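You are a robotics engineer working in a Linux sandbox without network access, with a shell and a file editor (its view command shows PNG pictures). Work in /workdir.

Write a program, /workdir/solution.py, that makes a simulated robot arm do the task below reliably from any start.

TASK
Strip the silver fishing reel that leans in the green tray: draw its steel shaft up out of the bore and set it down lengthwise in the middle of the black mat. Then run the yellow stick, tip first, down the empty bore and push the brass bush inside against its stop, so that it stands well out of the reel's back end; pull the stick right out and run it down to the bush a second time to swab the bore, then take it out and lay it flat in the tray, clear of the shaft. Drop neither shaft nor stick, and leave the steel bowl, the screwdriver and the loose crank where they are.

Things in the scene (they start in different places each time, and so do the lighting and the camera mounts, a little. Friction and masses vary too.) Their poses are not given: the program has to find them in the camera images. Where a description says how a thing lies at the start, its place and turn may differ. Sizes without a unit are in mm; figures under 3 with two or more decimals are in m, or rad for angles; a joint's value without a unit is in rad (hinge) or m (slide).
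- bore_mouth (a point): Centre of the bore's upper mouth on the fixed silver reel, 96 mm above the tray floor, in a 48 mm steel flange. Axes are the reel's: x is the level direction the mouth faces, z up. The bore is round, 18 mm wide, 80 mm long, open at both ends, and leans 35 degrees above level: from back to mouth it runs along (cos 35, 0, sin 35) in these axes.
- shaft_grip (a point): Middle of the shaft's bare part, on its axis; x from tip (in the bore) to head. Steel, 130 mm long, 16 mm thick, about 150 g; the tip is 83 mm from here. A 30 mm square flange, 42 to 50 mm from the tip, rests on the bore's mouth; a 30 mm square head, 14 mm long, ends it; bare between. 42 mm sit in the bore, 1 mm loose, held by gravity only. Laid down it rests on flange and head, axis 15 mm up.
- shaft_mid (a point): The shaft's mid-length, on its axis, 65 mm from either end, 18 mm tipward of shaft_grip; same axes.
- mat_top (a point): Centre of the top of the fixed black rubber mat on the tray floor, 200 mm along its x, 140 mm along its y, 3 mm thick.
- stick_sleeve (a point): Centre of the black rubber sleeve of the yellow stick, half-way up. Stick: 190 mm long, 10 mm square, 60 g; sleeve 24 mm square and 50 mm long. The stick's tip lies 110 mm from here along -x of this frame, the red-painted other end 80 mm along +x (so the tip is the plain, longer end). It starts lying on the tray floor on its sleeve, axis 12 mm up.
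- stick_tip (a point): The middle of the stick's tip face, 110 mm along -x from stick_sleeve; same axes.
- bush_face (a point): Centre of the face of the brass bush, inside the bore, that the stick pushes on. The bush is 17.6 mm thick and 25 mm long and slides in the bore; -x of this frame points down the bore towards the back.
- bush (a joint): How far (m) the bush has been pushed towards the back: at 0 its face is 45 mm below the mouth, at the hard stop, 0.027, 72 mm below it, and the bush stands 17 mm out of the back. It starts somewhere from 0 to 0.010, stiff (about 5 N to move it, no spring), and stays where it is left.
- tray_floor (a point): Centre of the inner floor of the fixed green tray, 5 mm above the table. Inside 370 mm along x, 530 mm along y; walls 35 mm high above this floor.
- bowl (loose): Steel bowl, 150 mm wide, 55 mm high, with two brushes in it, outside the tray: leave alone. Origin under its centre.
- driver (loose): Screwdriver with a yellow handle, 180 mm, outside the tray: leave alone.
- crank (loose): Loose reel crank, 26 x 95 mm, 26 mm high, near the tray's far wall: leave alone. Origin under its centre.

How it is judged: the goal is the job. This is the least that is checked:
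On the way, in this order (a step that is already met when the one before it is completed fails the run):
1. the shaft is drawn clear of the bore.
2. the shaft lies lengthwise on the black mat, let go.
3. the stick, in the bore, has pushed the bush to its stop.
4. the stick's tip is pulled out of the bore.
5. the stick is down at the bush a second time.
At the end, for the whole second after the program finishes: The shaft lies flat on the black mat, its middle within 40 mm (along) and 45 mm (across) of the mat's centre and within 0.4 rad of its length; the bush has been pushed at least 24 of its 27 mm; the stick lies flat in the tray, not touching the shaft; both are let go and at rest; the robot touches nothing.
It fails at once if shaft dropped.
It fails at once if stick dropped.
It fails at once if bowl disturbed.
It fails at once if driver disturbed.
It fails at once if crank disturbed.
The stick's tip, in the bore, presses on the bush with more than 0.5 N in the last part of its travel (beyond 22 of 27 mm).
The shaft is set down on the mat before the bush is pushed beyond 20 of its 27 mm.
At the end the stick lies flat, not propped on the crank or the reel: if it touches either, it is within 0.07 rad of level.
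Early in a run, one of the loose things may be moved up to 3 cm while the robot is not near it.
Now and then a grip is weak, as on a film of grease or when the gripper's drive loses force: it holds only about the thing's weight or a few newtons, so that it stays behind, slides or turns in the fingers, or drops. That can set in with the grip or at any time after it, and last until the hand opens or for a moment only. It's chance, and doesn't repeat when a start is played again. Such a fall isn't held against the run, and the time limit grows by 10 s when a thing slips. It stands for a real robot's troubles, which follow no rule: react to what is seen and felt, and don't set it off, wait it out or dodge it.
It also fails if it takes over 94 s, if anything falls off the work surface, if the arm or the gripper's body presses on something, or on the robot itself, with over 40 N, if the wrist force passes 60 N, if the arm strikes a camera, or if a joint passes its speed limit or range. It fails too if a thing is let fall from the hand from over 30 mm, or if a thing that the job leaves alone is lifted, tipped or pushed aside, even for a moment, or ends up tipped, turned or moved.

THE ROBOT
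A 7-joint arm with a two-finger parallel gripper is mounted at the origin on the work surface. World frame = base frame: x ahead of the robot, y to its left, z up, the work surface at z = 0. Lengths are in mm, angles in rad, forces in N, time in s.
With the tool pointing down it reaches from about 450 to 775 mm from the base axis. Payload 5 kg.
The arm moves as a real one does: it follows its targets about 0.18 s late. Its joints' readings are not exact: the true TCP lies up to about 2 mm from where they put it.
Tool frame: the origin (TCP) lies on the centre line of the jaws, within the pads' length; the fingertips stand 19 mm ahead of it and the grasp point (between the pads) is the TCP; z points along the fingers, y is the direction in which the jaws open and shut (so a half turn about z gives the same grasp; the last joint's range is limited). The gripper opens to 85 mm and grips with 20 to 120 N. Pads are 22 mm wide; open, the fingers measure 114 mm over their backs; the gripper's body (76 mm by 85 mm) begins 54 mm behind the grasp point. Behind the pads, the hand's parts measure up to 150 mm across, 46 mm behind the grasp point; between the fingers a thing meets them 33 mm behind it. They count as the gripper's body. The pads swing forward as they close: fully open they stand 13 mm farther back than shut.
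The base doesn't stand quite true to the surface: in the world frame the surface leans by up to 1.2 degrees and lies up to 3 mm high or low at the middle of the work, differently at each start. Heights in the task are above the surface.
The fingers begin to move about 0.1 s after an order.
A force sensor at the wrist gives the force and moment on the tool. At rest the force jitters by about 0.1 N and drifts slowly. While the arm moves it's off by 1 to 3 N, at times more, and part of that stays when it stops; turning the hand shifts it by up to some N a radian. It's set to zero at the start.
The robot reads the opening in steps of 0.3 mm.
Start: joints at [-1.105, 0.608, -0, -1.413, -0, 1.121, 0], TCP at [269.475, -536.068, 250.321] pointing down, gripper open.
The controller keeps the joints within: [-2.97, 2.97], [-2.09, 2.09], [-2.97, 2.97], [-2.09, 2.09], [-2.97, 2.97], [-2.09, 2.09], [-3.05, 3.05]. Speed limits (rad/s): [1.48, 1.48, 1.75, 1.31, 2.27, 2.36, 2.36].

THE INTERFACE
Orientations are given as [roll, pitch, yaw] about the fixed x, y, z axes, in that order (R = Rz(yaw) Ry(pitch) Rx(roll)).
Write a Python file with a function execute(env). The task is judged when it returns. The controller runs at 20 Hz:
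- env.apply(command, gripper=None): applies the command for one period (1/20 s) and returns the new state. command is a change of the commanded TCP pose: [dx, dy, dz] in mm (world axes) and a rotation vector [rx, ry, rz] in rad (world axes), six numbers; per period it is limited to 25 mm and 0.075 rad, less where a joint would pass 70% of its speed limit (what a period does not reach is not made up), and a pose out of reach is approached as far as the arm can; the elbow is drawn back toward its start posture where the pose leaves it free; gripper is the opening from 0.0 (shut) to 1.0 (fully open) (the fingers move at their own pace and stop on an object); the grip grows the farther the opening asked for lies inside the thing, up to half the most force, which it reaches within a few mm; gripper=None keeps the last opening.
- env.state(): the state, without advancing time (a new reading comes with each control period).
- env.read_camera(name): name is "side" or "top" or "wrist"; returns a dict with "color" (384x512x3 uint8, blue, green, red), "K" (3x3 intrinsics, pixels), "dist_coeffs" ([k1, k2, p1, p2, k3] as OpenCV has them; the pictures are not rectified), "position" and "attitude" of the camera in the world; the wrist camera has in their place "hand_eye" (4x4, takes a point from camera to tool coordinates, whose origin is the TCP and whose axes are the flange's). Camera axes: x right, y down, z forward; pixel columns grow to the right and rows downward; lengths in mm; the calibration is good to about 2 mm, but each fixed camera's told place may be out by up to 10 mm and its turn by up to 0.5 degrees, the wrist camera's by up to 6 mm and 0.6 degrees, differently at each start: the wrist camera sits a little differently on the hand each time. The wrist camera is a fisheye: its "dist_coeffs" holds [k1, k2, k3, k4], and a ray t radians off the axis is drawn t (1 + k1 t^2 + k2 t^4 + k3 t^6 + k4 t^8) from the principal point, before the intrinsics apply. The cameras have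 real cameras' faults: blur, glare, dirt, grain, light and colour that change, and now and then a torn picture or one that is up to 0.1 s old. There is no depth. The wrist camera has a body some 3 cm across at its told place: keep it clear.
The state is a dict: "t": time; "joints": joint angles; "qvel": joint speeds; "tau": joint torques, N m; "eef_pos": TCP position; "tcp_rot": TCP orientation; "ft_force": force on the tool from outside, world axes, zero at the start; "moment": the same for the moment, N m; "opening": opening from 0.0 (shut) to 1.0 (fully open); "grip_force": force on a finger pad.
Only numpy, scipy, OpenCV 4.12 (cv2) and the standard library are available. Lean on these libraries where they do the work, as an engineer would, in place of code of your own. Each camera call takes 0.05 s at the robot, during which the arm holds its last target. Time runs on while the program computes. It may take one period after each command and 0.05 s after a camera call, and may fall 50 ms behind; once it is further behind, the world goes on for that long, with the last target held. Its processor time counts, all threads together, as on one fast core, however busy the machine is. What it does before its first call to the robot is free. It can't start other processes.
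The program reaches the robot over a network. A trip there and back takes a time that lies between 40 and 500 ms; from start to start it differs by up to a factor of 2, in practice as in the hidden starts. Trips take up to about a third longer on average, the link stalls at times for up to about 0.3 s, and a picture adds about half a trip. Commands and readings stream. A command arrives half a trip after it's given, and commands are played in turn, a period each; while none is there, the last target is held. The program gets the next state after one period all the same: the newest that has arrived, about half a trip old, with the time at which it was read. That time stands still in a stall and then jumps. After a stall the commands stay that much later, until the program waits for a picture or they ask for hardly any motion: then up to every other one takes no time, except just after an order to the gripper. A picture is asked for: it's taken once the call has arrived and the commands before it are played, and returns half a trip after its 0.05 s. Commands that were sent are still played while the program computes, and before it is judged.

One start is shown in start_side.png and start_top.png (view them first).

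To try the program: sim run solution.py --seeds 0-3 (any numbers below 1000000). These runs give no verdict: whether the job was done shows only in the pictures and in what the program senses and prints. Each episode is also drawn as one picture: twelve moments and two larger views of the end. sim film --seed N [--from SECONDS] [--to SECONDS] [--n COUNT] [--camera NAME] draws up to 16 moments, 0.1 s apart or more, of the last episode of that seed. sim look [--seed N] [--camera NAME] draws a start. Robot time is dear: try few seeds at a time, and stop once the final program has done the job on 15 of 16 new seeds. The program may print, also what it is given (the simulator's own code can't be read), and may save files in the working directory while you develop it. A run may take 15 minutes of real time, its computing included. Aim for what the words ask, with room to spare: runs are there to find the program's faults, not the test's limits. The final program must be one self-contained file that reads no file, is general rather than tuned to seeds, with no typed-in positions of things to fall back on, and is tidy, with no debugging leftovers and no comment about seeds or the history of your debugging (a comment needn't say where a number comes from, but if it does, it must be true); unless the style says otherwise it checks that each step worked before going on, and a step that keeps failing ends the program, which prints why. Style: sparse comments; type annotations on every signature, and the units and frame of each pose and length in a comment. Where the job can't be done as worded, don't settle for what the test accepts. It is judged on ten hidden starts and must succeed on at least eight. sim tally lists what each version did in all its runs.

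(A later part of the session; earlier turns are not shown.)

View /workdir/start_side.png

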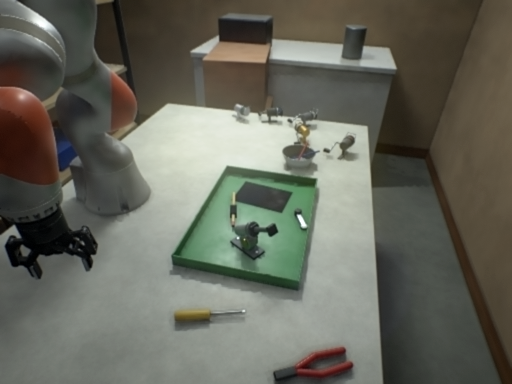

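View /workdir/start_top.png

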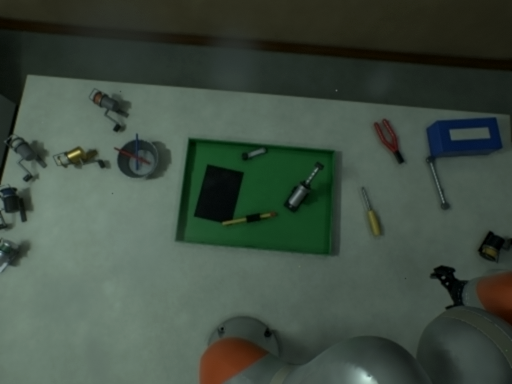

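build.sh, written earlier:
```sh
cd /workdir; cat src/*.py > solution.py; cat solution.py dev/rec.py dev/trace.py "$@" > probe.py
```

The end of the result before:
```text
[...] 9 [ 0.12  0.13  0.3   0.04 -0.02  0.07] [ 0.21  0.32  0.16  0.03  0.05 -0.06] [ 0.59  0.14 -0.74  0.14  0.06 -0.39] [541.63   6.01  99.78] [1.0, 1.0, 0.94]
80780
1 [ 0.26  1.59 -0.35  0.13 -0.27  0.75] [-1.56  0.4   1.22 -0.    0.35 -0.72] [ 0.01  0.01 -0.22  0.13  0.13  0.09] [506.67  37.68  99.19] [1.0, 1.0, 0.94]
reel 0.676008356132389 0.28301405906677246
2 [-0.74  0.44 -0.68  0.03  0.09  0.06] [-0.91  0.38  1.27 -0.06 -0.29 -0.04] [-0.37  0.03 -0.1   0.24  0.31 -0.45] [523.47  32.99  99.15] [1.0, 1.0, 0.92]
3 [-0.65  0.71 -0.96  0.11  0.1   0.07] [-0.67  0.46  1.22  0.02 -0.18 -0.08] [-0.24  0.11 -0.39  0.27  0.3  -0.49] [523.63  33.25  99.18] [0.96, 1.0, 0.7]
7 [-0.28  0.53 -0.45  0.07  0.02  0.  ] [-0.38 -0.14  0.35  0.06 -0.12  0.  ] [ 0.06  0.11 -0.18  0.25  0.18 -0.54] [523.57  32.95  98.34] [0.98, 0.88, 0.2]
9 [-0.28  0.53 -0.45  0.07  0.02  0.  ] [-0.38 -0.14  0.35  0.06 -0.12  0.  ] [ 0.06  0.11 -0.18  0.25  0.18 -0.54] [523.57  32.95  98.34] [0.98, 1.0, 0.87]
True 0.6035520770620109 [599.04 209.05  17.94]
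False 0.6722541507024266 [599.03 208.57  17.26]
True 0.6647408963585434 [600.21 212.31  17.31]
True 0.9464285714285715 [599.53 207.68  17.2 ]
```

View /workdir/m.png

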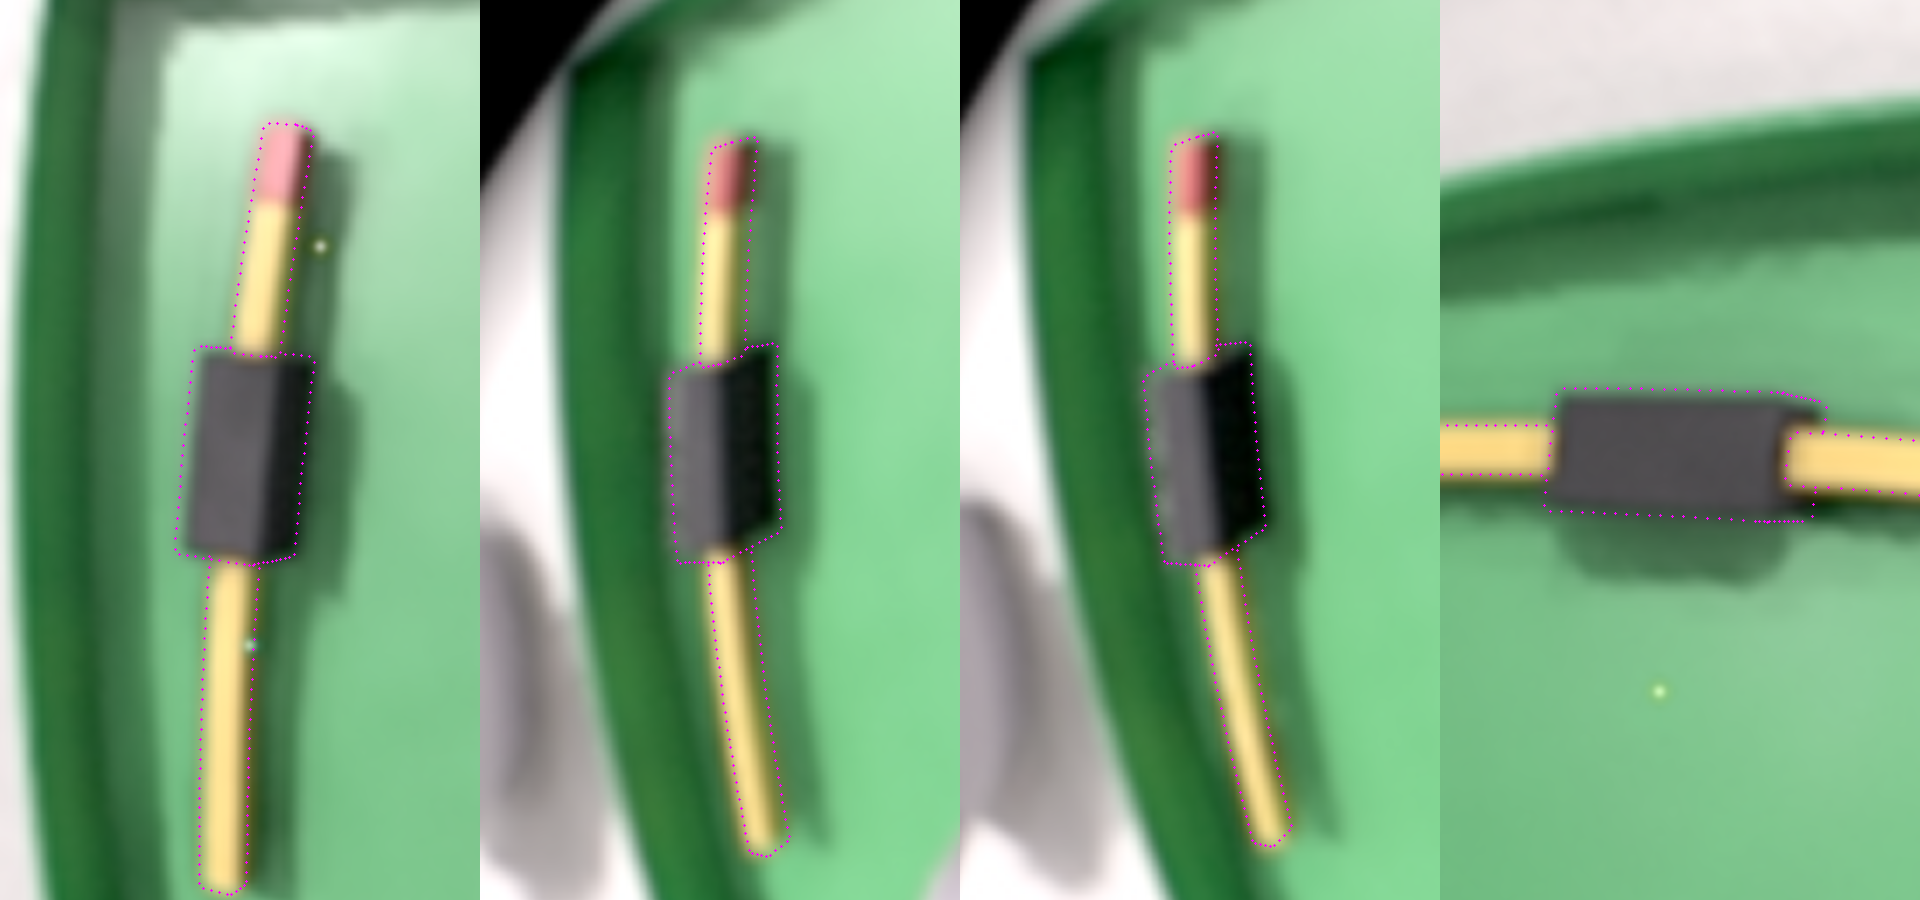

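```bash
cd /workdir; sh dev/build.sh dev/feel.py; sim run probe.py --seeds 0-1 ; sh dev/build.sh dev/feel.py dev/red.py; sim run probe.py --seeds 3-4
```

```text
seed 0: ran (63.23 s, 2.98 s of it while the program computed)
  peaks (forces smoothed over 0.04 s; joint_speed as a share of its limit): {'wrist_N': 37.4, 'joint_speed': 0.58}
  printed:
      5.5-  6.4 cpu0.76 find_reel: [493.95 175.27 104.59] 0.16 sup 0.60 mount [-3.95 -3.77  0.12 -0.07  0.45 -0.27]
      6.4-  6.4 cpu0.02 best_fit: stick sup 0.95 sig 20.0/0.0 dev [ 4.82 -0.49 -0.    0.   -0.   -0.92]
      6.4-  6.4 cpu0.02 choose_grasp: [522.49 179.78 132.91   0.03  -0.2    0.14] open 38 room 23 cam@tip False
      8.5-  8.5 cpu0.02 best_fit: shaft sup 0.79 sig 0.3/0.4 dev [-0.25 -0.42  0.41 -1.25  0.52 -0.15]
      8.6-  8.6 cpu0.01 choose_grasp: [522.27 179.5  132.55   0.03  -0.19   0.14] open 38 room 22 cam@tip False
     10.8- 11.8 cpu0.02 close_on: 13.7 59N F [-0.07 -0.54  1.62] err [-0.07  0.01 -0.07]
     12.1- 12.1 cpu0.02 best_fit: shaft sup 0.79 sig 4.0/0.5 dev [-0.29  0.02  0.09  0.21  0.79  0.04]
     11.8- 12.1 cpu0.07 has_slipped: False tip in bore [-40.76   1.19   3.14] tool dev [ 0.03 -0.6  -0.62]
     13.1- 13.1 cpu0.02 best_fit: shaft sup 0.86 sig 4.0/0.5 dev [-0.15  0.01  0.03  0.17  0.52  0.04]
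     12.9- 13.1 cpu0.05 has_slipped: False tip in bore [-28.95   1.12   2.67] tool dev [ 0.06 -0.56 -0.54]
     13.1- 13.9 cpu0.02 feed: d=47.1 v=60 stop=False axial 2.3 side 2.0
     14.5- 14.6 cpu0.01 best_fit: shaft sup 0.89 sig 4.0/0.5 dev [-0.18 -0.04 -0.14  0.12  0.28  0.13]
     14.3- 14.6 cpu0.06 has_slipped: False tip in bore [18.01  0.74  0.65] tool dev [ 0.11 -0.3  -0.06]
     16.2- 16.3 cpu0.02 best_fit: shaft sup 0.89 sig 4.0/0.5 dev [ 0.39 -0.06 -0.05  0.03  0.01  0.  ]
     16.0- 16.3 cpu0.07 has_slipped: False tip in bore [ -19.01 -168.04   95.21] tool dev [-0.    0.03  0.16]
     16.3- 16.6 cpu0.29 best_fit: stick sup 0.92 sig 20.0/0.0 dev [-2.11 -1.65 -0.   -0.   -0.   -0.83]
     18.4- 18.5 cpu0.00 feed: d=4.5 v=2.5 stop=True axial 24.9 side 1.9
     20.4- 20.4 cpu0.02 choose_grasp: [ 576.8  -160.88   27.96    0.36    0.06    1.73] open 46 room 53 cam@tip True
     22.9- 22.9 cpu0.02 best_fit: stick sup 0.98 sig 20.0/0.0 dev [-0.85  1.04  0.    0.    0.   -0.17]
     23.0- 23.0 cpu0.02 choose_grasp: [ 578.68 -159.35   29.03    0.35    0.06    1.73] open 46 room 53 cam@tip True
     25.5- 26.5 cpu0.02 close_on: 22.5 58N F [-1.19 -1.32  7.39] err [-0.07  0.02 -0.11]
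     26.9- 26.9 cpu0.02 best_fit: stick sup 0.91 sig 4.0/0.5 dev [-0.26  0.16  0.71  0.18  3.41 -0.02]
     26.5- 26.9 cpu0.08 has_slipped: True tip in bore [ -21.33 -236.71  -82.84] tool dev [-0.47 -0.19 -0.43]
     30.1- 30.1 cpu0.02 best_fit: stick sup 0.96 sig 4.0/0.5 dev [ 0.89  0.45  0.75  0.15  0.12 -0.19]
     29.8- 30.1 cpu0.08 has_slipped: False tip in bore [18.33  0.81  0.18] tool dev [-0.25  0.46 -0.5 ]
     31.1- 32.5 cpu0.03 feed: d=8.0 v=8 stop=False axial 3.5 side 1.2
    FEEL axis 2 fitted [ 1.21 -0.68] centre 0.26 without tool_error -0.07
    FEEL axis 1 fitted [ 0.9  -0.84] centre 0.03 without tool_error -0.49
     40.6- 42.2 cpu0.03 feed: d=27.5 v=18 stop=False axial 6.3 side 2.3
     42.2- 43.3 cpu0.03 feed: d=8.5 v=5 stop=True axial 16.8 side 3.8
     43.9- 43.9 cpu0.02 best_fit: stick sup 0.97 sig 4.0/0.5 dev [ 1.64  0.49  0.24 -0.01 -1.03  0.09]
     43.6- 43.9 cpu0.10 has_slipped: False tip in bore [-72.37   0.14  -0.02] tool dev [-0.04  0.55 -0.16]
     43.9- 45.5 cpu0.03 feed: d=90.2 v=60 stop=False axial 1.2 side 1.8
     46.1- 46.1 cpu0.01 best_fit: stick sup 0.92 sig 4.0/0.5 dev [ 0.93  0.6   0.73  0.17 -0.12 -0.16]
     45.9- 46.1 cpu0.04 has_slipped: False tip in bore [17.7   0.18  0.34] tool dev [-0.03  0.4  -0.5 ]
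     50.0- 51.4 cpu0.02 feed: d=8.5 v=5 stop=True axial 15.7 side 4.1
     51.6- 51.6 cpu0.01 best_fit: stick sup 0.92 sig 4.0/0.5 dev [ 1.58  0.43  0.31  0.02 -1.39  0.08]
     51.4- 51.6 cpu0.05 has_slipped: False tip in bore [-72.58   0.25  -0.74] tool dev [-0.11  0.7  -0.13]
     51.6- 53.2 cpu0.03 feed: d=90.4 v=60 stop=False axial 1.5 side 2.8
     53.8- 53.8 cpu0.02 best_fit: stick sup 0.90 sig 4.0/0.5 dev [ 1.56  0.61  0.68  0.14  1.02 -0.21]
     53.6- 53.8 cpu0.04 has_slipped: False tip in bore [17.86 -0.05 -0.01] tool dev [ 0.    0.39 -0.46]
     56.0- 56.0 cpu0.01 best_fit: stick sup 0.90 sig 4.0/0.5 dev [ 0.79  0.57  0.25  0.07 -1.76  0.03]
     55.8- 56.0 cpu0.04 has_slipped: False tip in bore [107.95  36.9   10.66] tool dev [ 0.43 -0.07  0.2 ]
    no touch-down was felt under the stick
     61.8- 61.8 cpu0.02 best_fit: stick sup 0.94 sig 20.0/0.0 dev [0.27 1.1  0.   0.   0.   0.19]
    saved data/r698.pkl
seed 1: ran (70.89 s, 3.08 s of it while the program computed)
  peaks (forces smoothed over 0.04 s; joint_speed as a share of its limit): {'wrist_N': 19.89, 'joint_speed': 0.58}
  printed:
      6.0-  6.9 cpu0.77 find_reel: [561.92 118.77  99.79] 0.55 sup 0.62 mount [ 2.45 -1.43  0.65  0.12  0.08  0.06]
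      6.9-  7.2 cpu0.31 best_fit: stick sup 0.88 sig 20.0/0.0 dev [ 3.06  1.84  0.    0.   -0.    2.79]
      7.3-  7.3 cpu0.02 choose_grasp: [586.48 134.05 127.22   0.1   -0.16   0.54] open 38 room 22 cam@tip False
      9.4-  9.4 cpu0.02 best_fit: shaft sup 0.73 sig 0.3/0.4 dev [-0.13  0.08 -0.06 -1.39  0.08 -0.07]
      9.5-  9.5 cpu0.01 choose_grasp: [585.96 135.16 126.65   0.09  -0.15   0.55] open 38 room 22 cam@tip False
     11.7- 12.6 cpu0.02 close_on: 13.7 59N F [-0.07 -0.31  3.01] err [-0.1   0.01 -0.08]
     12.9- 12.9 cpu0.01 best_fit: shaft sup 0.85 sig 4.0/0.5 dev [-0.06 -0.05  0.05  0.1   0.36  0.11]
     12.6- 12.9 cpu0.06 has_slipped: False tip in bore [-41.73   0.91   1.54] tool dev [ 0.05 -0.2  -0.22]
     12.9- 13.3 cpu0.01 feed: d=12.0 v=30 stop=False axial 3.9 side 3.3
     14.0- 14.0 cpu0.01 best_fit: shaft sup 0.94 sig 4.0/0.5 dev [-0.14 -0.    0.06  0.1   0.37  0.08]
     13.7- 14.0 cpu0.04 has_slipped: False tip in bore [-30.15   0.95   1.22] tool dev [-0.1  -0.13 -0.25]
     14.0- 14.8 cpu0.02 feed: d=48.0 v=60 stop=False axial 2.8 side 5.1
     15.5- 15.5 cpu0.02 best_fit: shaft sup 0.94 sig 4.0/0.5 dev [ 0.14  0.    0.02  0.08 -0.3   0.08]
     15.3- 15.5 cpu0.06 has_slipped: False tip in bore [18.08  0.83 -0.73] tool dev [ 0.17  0.04 -0.11]
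     17.7- 17.8 cpu0.01 best_fit: shaft sup 0.89 sig 4.0/0.5 dev [ 0.38  0.02 -0.15  0.04  0.15  0.08]
     17.5- 17.8 cpu0.06 has_slipped: False tip in bore [-182.44 -156.67  206.77] tool dev [-0.23  0.07  0.23]
     17.8- 17.8 cpu0.02 best_fit: stick sup 0.89 sig 20.0/0.0 dev [-0.19  0.68 -0.    0.   -0.   -0.01]
     19.6- 20.5 cpu0.02 feed: d=4.5 v=2.5 stop=True axial 8.9 side 1.6
     22.6- 22.6 cpu0.02 choose_grasp: [593.6  -62.09  27.27  -0.34  -0.06  -1.35] open 46 room 50 cam@tip True
     24.9- 25.0 cpu0.02 best_fit: stick sup 0.94 sig 20.0/0.0 dev [-0.53 -0.82  0.   -0.   -0.   -0.07]
     25.1- 25.1 cpu0.02 choose_grasp: [594.41 -62.46  27.25  -0.34  -0.06  -1.35] open 46 room 49 cam@tip True
     27.4- 28.4 cpu0.02 close_on: 22.2 60N F [ 0.12 -0.59  3.14] err [-0.13  0.05  0.05]
     28.7- 28.7 cpu0.02 best_fit: stick sup 0.74 sig 4.0/0.5 dev [-0.17  0.16 -0.15 -0.14 -0.43  0.18]
     28.4- 28.7 cpu0.08 has_slipped: False tip in bore [-131.71 -274.15  -10.32] tool dev [-0.27 -0.02 -0.52]
     31.4- 31.4 cpu0.02 best_fit: stick sup 0.78 sig 4.0/0.5 dev [ 0.39  0.26 -0.08 -0.13  0.49 -0.07]
     31.1- 31.4 cpu0.08 has_slipped: False tip in bore [17.63 -0.24  0.23] tool dev [ 0.19 -0.08 -0.12]
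    FEEL axis 2 fitted [ 8.87 -6.83] centre 1.02 without tool_error 0.75
    FEEL axis 1 fitted [ 3.21 -3.6 ] centre -0.20 without tool_error -0.05
     49.1- 50.7 cpu0.03 feed: d=27.5 v=18 stop=False axial 6.2 side 1.5
     50.7- 52.0 cpu0.03 feed: d=8.5 v=5 stop=True axial 16.3 side 5.2
     52.6- 52.6 cpu0.02 best_fit: stick sup 0.80 sig 4.0/0.5 dev [-0.4   0.28 -0.33 -0.04 -0.65  0.2 ]
     52.3- 52.6 cpu0.08 has_slipped: False tip in bore [-72.5   -0.55   1.29] tool dev [-0.04 -0.31 -0.44]
     52.6- 54.1 cpu0.03 feed: d=91.0 v=60 stop=False axial 0.5 side 2.5
     54.8- 54.8 cpu0.02 best_fit: stick sup 0.66 sig 4.0/0.5 dev [ 0.64  0.84 -0.47 -0.19  0.22  0.2 ]
     55.0- 55.1 cpu0.03 best_fit: stick sup 0.76 sig 8.0/3.0 dev [ 0.42  0.16 -5.35 -4.63  2.03 -0.  ]
     54.6- 55.1 cpu0.10 has_slipped: True tip in bore [18.35 -0.09 -0.37] tool dev [ 0.27 -0.24 -0.06]
     59.0- 60.3 cpu0.03 feed: d=8.5 v=5 stop=True axial 16.4 side 1.8
     60.8- 60.8 cpu0.01 best_fit: stick sup 0.86 sig 4.0/0.5 dev [-0.33  0.03  0.08  0.06 -2.41 -0.17]
     60.6- 60.8 cpu0.04 has_slipped: False tip in bore [-72.27  -0.11  -0.13] tool dev [ 0.01 -0.3  -0.03]
     63.0- 63.0 cpu0.02 best_fit: stick sup 0.90 sig 4.0/0.5 dev [ 0.05 -0.02 -0.12  0.06  0.25 -0.01]
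     62.8- 63.0 cpu0.04 has_slipped: False tip in bore [17.82  0.25  0.01] tool dev [ 0.34  0.05 -0.01]
     64.9- 64.9 cpu0.01 best_fit: stick sup 0.88 sig 4.0/0.5 dev [-0.08  0.02  0.03  0.06  0.23 -0.  ]
     64.7- 64.9 cpu0.04 has_slipped: False tip in bore [-103.91  -97.92  148.34] tool dev [0.3  0.04 0.48]
     66.8- 67.6 cpu0.02 feed: d=4.5 v=2.5 stop=True axial 5.6 side 1.2
     69.4- 69.4 cpu0.02 best_fit: stick sup 0.97 sig 20.0/0.0 dev [-0.47  1.03  0.    0.   -0.    0.17]
    saved data/r98244.pkl
seed 0 drawn, picture: /workdir/pics/film_10_0.png
seed 1 drawn, picture: /workdir/pics/film_10_1.png
2 run
seed 3: ran (70.7 s, 3.56 s of it while the program computed)
  peaks (forces smoothed over 0.04 s; joint_speed as a share of its limit): {'wrist_N': 17.97, 'joint_speed': 0.58}
  printed:
      5.3-  5.7 cpu0.28 find_reel: [523.51  32.91  99.08] -0.02 sup 0.69 mount [-2.84  1.02  2.39  0.27  0.41 -0.51]
      5.7-  6.0 cpu0.30 best_fit: stick sup 0.64 sig 20.0/0.0 dev [ 3.16 -0.11 -0.    0.   -0.   -2.19]
      6.1-  6.1 cpu0.01 choose_grasp: [550.53  32.48 127.04  -0.01  -0.23  -0.03] open 38 room 21 cam@tip False
      8.1-  8.1 cpu0.02 best_fit: shaft sup 0.73 sig 0.3/0.4 dev [-0.32 -0.37  0.14 -0.37 -0.08  0.07]
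      8.2-  8.2 cpu0.01 choose_grasp: [550.38  32.27 126.93  -0.01  -0.22  -0.03] open 38 room 21 cam@tip False
     10.4- 12.0 cpu0.04 close_on: 15.8 3N F [0.57 0.32 0.42] err [-0.02 -0.01 -0.02]
    13.5 s, moving the shaft to the mat: no firm grip on the shaft: 15.8 mm, 3 N
     13.5- 13.5 cpu0.01 choose_grasp: [550.38  32.27 126.93  -0.01  -0.22  -0.03] open 38 room 21 cam@tip False
     14.1- 14.5 cpu0.33 best_fit: shaft sup 0.66 sig 0.3/0.4 dev [-0.11  0.2  -0.18 -0.34 -0.04 -0.13]
     14.6- 14.6 cpu0.01 choose_grasp: [550.38  32.49 126.72  -0.01  -0.23  -0.03] open 38 room 21 cam@tip False
     16.7- 17.6 cpu0.02 close_on: 13.7 59N F [-0.73  0.48  2.97] err [-0.05  0.   -0.07]
     17.8- 17.9 cpu0.01 best_fit: shaft sup 0.92 sig 4.0/0.5 dev [-0.82  0.11 -0.07  0.18  1.84  0.06]
     17.6- 17.9 cpu0.06 has_slipped: False tip in bore [-42.77   0.65   1.29] tool dev [ 0.18 -0.26 -0.46]
     17.9- 18.3 cpu0.01 feed: d=12.0 v=30 stop=False axial 3.0 side 3.2
     18.8- 18.8 cpu0.02 best_fit: shaft sup 1.00 sig 4.0/0.5 dev [-0.06 -0.03 -0.07  0.14 -0.17  0.06]
     18.6- 18.8 cpu0.04 has_slipped: False tip in bore [-31.38   0.53   0.79] tool dev [-0.11 -0.16 -0.14]
     18.8- 19.7 cpu0.02 feed: d=49.2 v=60 stop=False axial 2.1 side 4.9
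     20.3- 20.4 cpu0.02 best_fit: shaft sup 0.99 sig 4.0/0.5 dev [-0.04 -0.09 -0.09  0.11 -0.32  0.14]
     20.1- 20.4 cpu0.06 has_slipped: False tip in bore [17.68  0.24 -0.73] tool dev [-0.15  0.02 -0.08]
     22.1- 22.2 cpu0.02 best_fit: shaft sup 0.87 sig 4.0/0.5 dev [-0.   -0.1  -0.16  0.    0.02  0.06]
     21.9- 22.2 cpu0.07 has_slipped: False tip in bore [ -41.67 -187.32  112.21] tool dev [-0.06 -0.5   0.01]
     22.2- 22.5 cpu0.33 best_fit: stick sup 0.42 sig 20.0/0.0 dev [10.79  5.48 -0.   -0.   -0.    3.09]
     24.3- 25.1 cpu0.02 feed: d=4.5 v=2.5 stop=True axial 7.6 side 1.9
     27.0- 27.1 cpu0.15 choose_grasp: [598.08 208.84  29.89   0.05   0.33  -0.13] open 36 room 9 cam@tip False
     29.2- 29.2 cpu0.02 best_fit: stick sup 0.98 sig 20.0/0.0 dev [-0.83 -1.22 -0.    0.   -0.    0.53]
     29.3- 29.5 cpu0.14 choose_grasp: [597.38 207.42  29.48   0.05   0.33  -0.12] open 36 room 9 cam@tip False
     31.9- 32.7 cpu0.02 close_on: 22.2 58N F [-0.23 -0.78  5.71] err [-0.04 -0.   -0.14]
     33.0- 33.0 cpu0.02 best_fit: stick sup 0.80 sig 4.0/0.5 dev [-0.24 -0.03  0.07  0.02  0.68  0.11]
     32.7- 33.0 cpu0.09 has_slipped: False tip in bore [-79.25 187.57 -46.68] tool dev [-0.11 -0.98 -0.44]
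     35.3- 35.3 cpu0.02 best_fit: stick sup 0.86 sig 4.0/0.5 dev [ 0.09 -0.34 -0.16  0.06  0.07  0.14]
     35.1- 35.3 cpu0.04 has_slipped: False tip in bore [17.8  -0.52  0.  ] tool dev [-0.17  0.49  0.09]
    FEEL axis 2 fitted [ 4.   -2.81] centre 0.60 without tool_error 0.63
    FEEL axis 1 fitted [ 3.58 -3.11] centre 0.24 without tool_error 0.77
     48.7- 50.3 cpu0.04 feed: d=27.5 v=18 stop=False axial 6.2 side 1.4
     50.3- 51.9 cpu0.04 feed: d=8.5 v=5 stop=True axial 16.2 side 2.1
     52.3- 52.3 cpu0.02 best_fit: stick sup 0.88 sig 4.0/0.5 dev [ 0.11 -0.39 -0.1   0.04  0.15  0.23]
     52.1- 52.3 cpu0.05 has_slipped: False tip in bore [-73.42   0.69   0.39] tool dev [ 0.26  0.07 -0.03]
     54.5- 54.5 cpu0.02 best_fit: stick sup 0.86 sig 4.0/0.5 dev [ 0.15 -0.35 -0.1   0.07  0.02  0.15]
     54.3- 54.5 cpu0.04 has_slipped: False tip in bore [17.8   0.29  0.48] tool dev [-0.22  0.44  0.24]
     58.4- 60.0 cpu0.04 feed: d=8.5 v=5 stop=True axial 15.6 side 2.4
     60.4- 60.4 cpu0.02 best_fit: stick sup 0.87 sig 4.0/0.5 dev [ 0.09 -0.39 -0.1   0.04  0.2   0.23]
     60.3- 60.4 cpu0.05 has_slipped: False tip in bore [-73.42   0.42  -0.03] tool dev [ 0.23  0.08 -0.07]
     62.6- 62.6 cpu0.02 best_fit: stick sup 0.83 sig 4.0/0.5 dev [ 0.12 -0.34 -0.12  0.07  0.04  0.15]
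     62.4- 62.6 cpu0.05 has_slipped: False tip in bore [17.93  0.01  0.02] tool dev [-0.2   0.42  0.21]
     64.6- 64.6 cpu0.02 best_fit: stick sup 0.83 sig 4.0/0.5 dev [-0.13 -0.36 -0.33  0.07  0.4   0.32]
     64.3- 64.6 cpu0.11 has_slipped: False tip in bore [-7.22 64.39 78.54] tool dev [-0.02  0.32  0.24]
     66.4- 67.4 cpu0.03 feed: d=4.5 v=2.5 stop=True axial 7.6 side 1.4
     69.3- 69.3 cpu0.02 best_fit: stick sup 0.99 sig 20.0/0.0 dev [ 0.04 -0.23  0.    0.   -0.   -0.19]
    saved data/r80780.pkl
seed 4: ran (69.19 s, 2.48 s of it while the program computed)
  peaks (forces smoothed over 0.04 s; joint_speed as a share of its limit): {'wrist_N': 19.76, 'joint_speed': 0.57}
  printed:
      6.0-  6.4 cpu0.29 find_reel: [597.28  78.46 102.34] 0.10 sup 0.67 mount [-1.81  3.38 -3.69  0.23  0.13 -0.1 ]
      6.4-  6.7 cpu0.29 best_fit: stick sup 0.88 sig 20.0/0.0 dev [ 2.49  0.92 -0.    0.    0.   -0.04]
      6.8-  6.8 cpu0.01 choose_grasp: [625.92  81.6  129.72   0.02  -0.19   0.1 ] open 38 room 22 cam@tip False
      8.9-  8.9 cpu0.02 best_fit: shaft sup 0.83 sig 0.3/0.4 dev [-0.32 -0.01 -0.39 -2.01 -0.26 -0.43]
      9.0-  9.0 cpu0.01 choose_grasp: [625.9   82.22 129.03   0.02  -0.19   0.1 ] open 38 room 22 cam@tip False
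     11.2- 12.1 cpu0.02 close_on: 13.7 59N F [ 0.27 -0.48  2.41] err [-0.08  0.03 -0.08]
     12.4- 12.4 cpu0.01 best_fit: shaft sup 0.92 sig 4.0/0.5 dev [-0.79 -0.   -0.04  0.01  1.79  0.16]
     12.1- 12.4 cpu0.07 has_slipped: False tip in bore [-42.37   1.23   0.43] tool dev [-0.06 -0.27 -0.39]
     12.4- 12.8 cpu0.01 feed: d=12.0 v=30 stop=False axial 3.3 side 2.2
     13.5- 13.5 cpu0.02 best_fit: shaft sup 0.92 sig 4.0/0.5 dev [-0.16  0.04 -0.18  0.02 -0.15  0.08]
     13.2- 13.5 cpu0.04 has_slipped: False tip in bore [-30.7    1.24  -0.1 ] tool dev [-0.07 -0.27 -0.2 ]
     13.5- 14.3 cpu0.02 feed: d=48.6 v=60 stop=False axial 2.9 side 4.1
     15.1- 15.2 cpu0.02 best_fit: shaft sup 0.93 sig 4.0/0.5 dev [ 0.12  0.06 -0.31 -0.03 -0.76  0.15]
     14.8- 15.2 cpu0.06 has_slipped: False tip in bore [18.02  1.07 -1.5 ] tool dev [ 0.02 -0.12 -0.2 ]
     17.3- 17.3 cpu0.02 best_fit: shaft sup 0.87 sig 4.0/0.5 dev [-0.13  0.1  -0.13  0.02  0.34  0.03]
     17.0- 17.3 cpu0.07 has_slipped: False tip in bore [ -67.82 -242.45  126.44] tool dev [-0.06  0.05  0.43]
     17.3- 17.3 cpu0.02 best_fit: stick sup 0.78 sig 20.0/0.0 dev [ 0.36 -0.71  0.   -0.   -0.    0.05]
     19.2- 20.2 cpu0.02 feed: d=4.5 v=2.5 stop=True axial 7.8 side 1.1
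     22.3- 22.3 cpu0.02 choose_grasp: [459.62 -49.53  32.05  -0.33  -0.11   1.92] open 46 room 35 cam@tip False
     24.9- 24.9 cpu0.02 best_fit: stick sup 0.97 sig 20.0/0.0 dev [-1.09 -1.01  0.    0.    0.    0.03]
     24.9- 24.9 cpu0.02 choose_grasp: [460.72 -50.33  31.73  -0.33  -0.11   1.92] open 46 room 36 cam@tip False
     27.4- 28.3 cpu0.02 close_on: 22.5 58N F [-4.46  3.13 13.66] err [-0.08  0.06  0.15]
     28.6- 28.6 cpu0.02 best_fit: stick sup 0.74 sig 4.0/0.5 dev [ 0.13 -0.06  0.1   0.04 -0.02  0.06]
     28.3- 28.6 cpu0.09 has_slipped: False tip in bore [-150.67 -220.24    0.66] tool dev [ 0.32 -0.45  0.67]
     31.7- 31.7 cpu0.01 best_fit: stick sup 0.99 sig 4.0/0.5 dev [ 0.44 -0.88  0.52  0.06  0.7   0.42]
     31.4- 31.7 cpu0.04 has_slipped: False tip in bore [18.54 -0.23  0.11] tool dev [ 0.49  0.11 -0.33]
    FEEL axis 2 fitted [ 0.95 -4.02] centre -1.53 without tool_error -1.62
    FEEL axis 1 fitted [ 4.65 -1.72] centre 1.47 without tool_error 1.69
     45.7- 47.3 cpu0.04 feed: d=27.5 v=18 stop=False axial 6.6 side 1.3
     47.3- 48.8 cpu0.04 feed: d=8.5 v=5 stop=True axial 16.0 side 1.8
     49.4- 49.4 cpu0.02 best_fit: stick sup 0.98 sig 4.0/0.5 dev [ 0.23 -0.66  0.48  0.02  1.23  0.2 ]
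     49.1- 49.4 cpu0.05 has_slipped: False tip in bore [-73.9    1.73  -1.38] tool dev [-0.05 -0.09 -0.32]
     51.7- 51.7 cpu0.02 best_fit: stick sup 1.00 sig 4.0/0.5 dev [ 0.48 -0.88  0.48  0.09  0.66  0.45]
     51.5- 51.7 cpu0.05 has_slipped: False tip in bore [17.81  1.49 -1.59] tool dev [ 0.39  0.11 -0.24]
     55.6- 57.2 cpu0.04 feed: d=8.5 v=5 stop=True axial 16.6 side 2.0
     57.8- 57.8 cpu0.02 best_fit: stick sup 0.96 sig 4.0/0.5 dev [ 0.21 -0.65  0.48  0.02  1.28  0.23]
     57.5- 57.8 cpu0.05 has_slipped: False tip in bore [-73.9    0.24   0.17] tool dev [-0.04 -0.11 -0.3 ]
     60.1- 60.1 cpu0.02 best_fit: stick sup 1.00 sig 4.0/0.5 dev [ 0.4  -0.88  0.54  0.06  0.71  0.45]
     59.8- 60.1 cpu0.05 has_slipped: False tip in bore [17.93  0.13  0.01] tool dev [ 0.38 -0.02 -0.24]
     62.1- 62.1 cpu0.02 best_fit: stick sup 0.98 sig 4.0/0.5 dev [ 0.45 -0.93  0.48  0.08  0.84  0.49]
     61.8- 62.1 cpu0.09 has_slipped: False tip in bore [-32.71  75.14  99.02] tool dev [-0.14  0.36 -0.05]
     64.0- 65.8 cpu0.05 feed: d=4.5 v=2.5 stop=True axial 7.1 side 0.7
     67.7- 67.7 cpu0.02 best_fit: stick sup 0.94 sig 20.0/0.0 dev [ 2.31 -1.    0.    0.   -0.    0.1 ]
    saved data/r94220.pkl
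seed 3 drawn, picture: /workdir/pics/film_12_3.png
seed 4 drawn, picture: /workdir/pics/film_12_4.png
2 run
```

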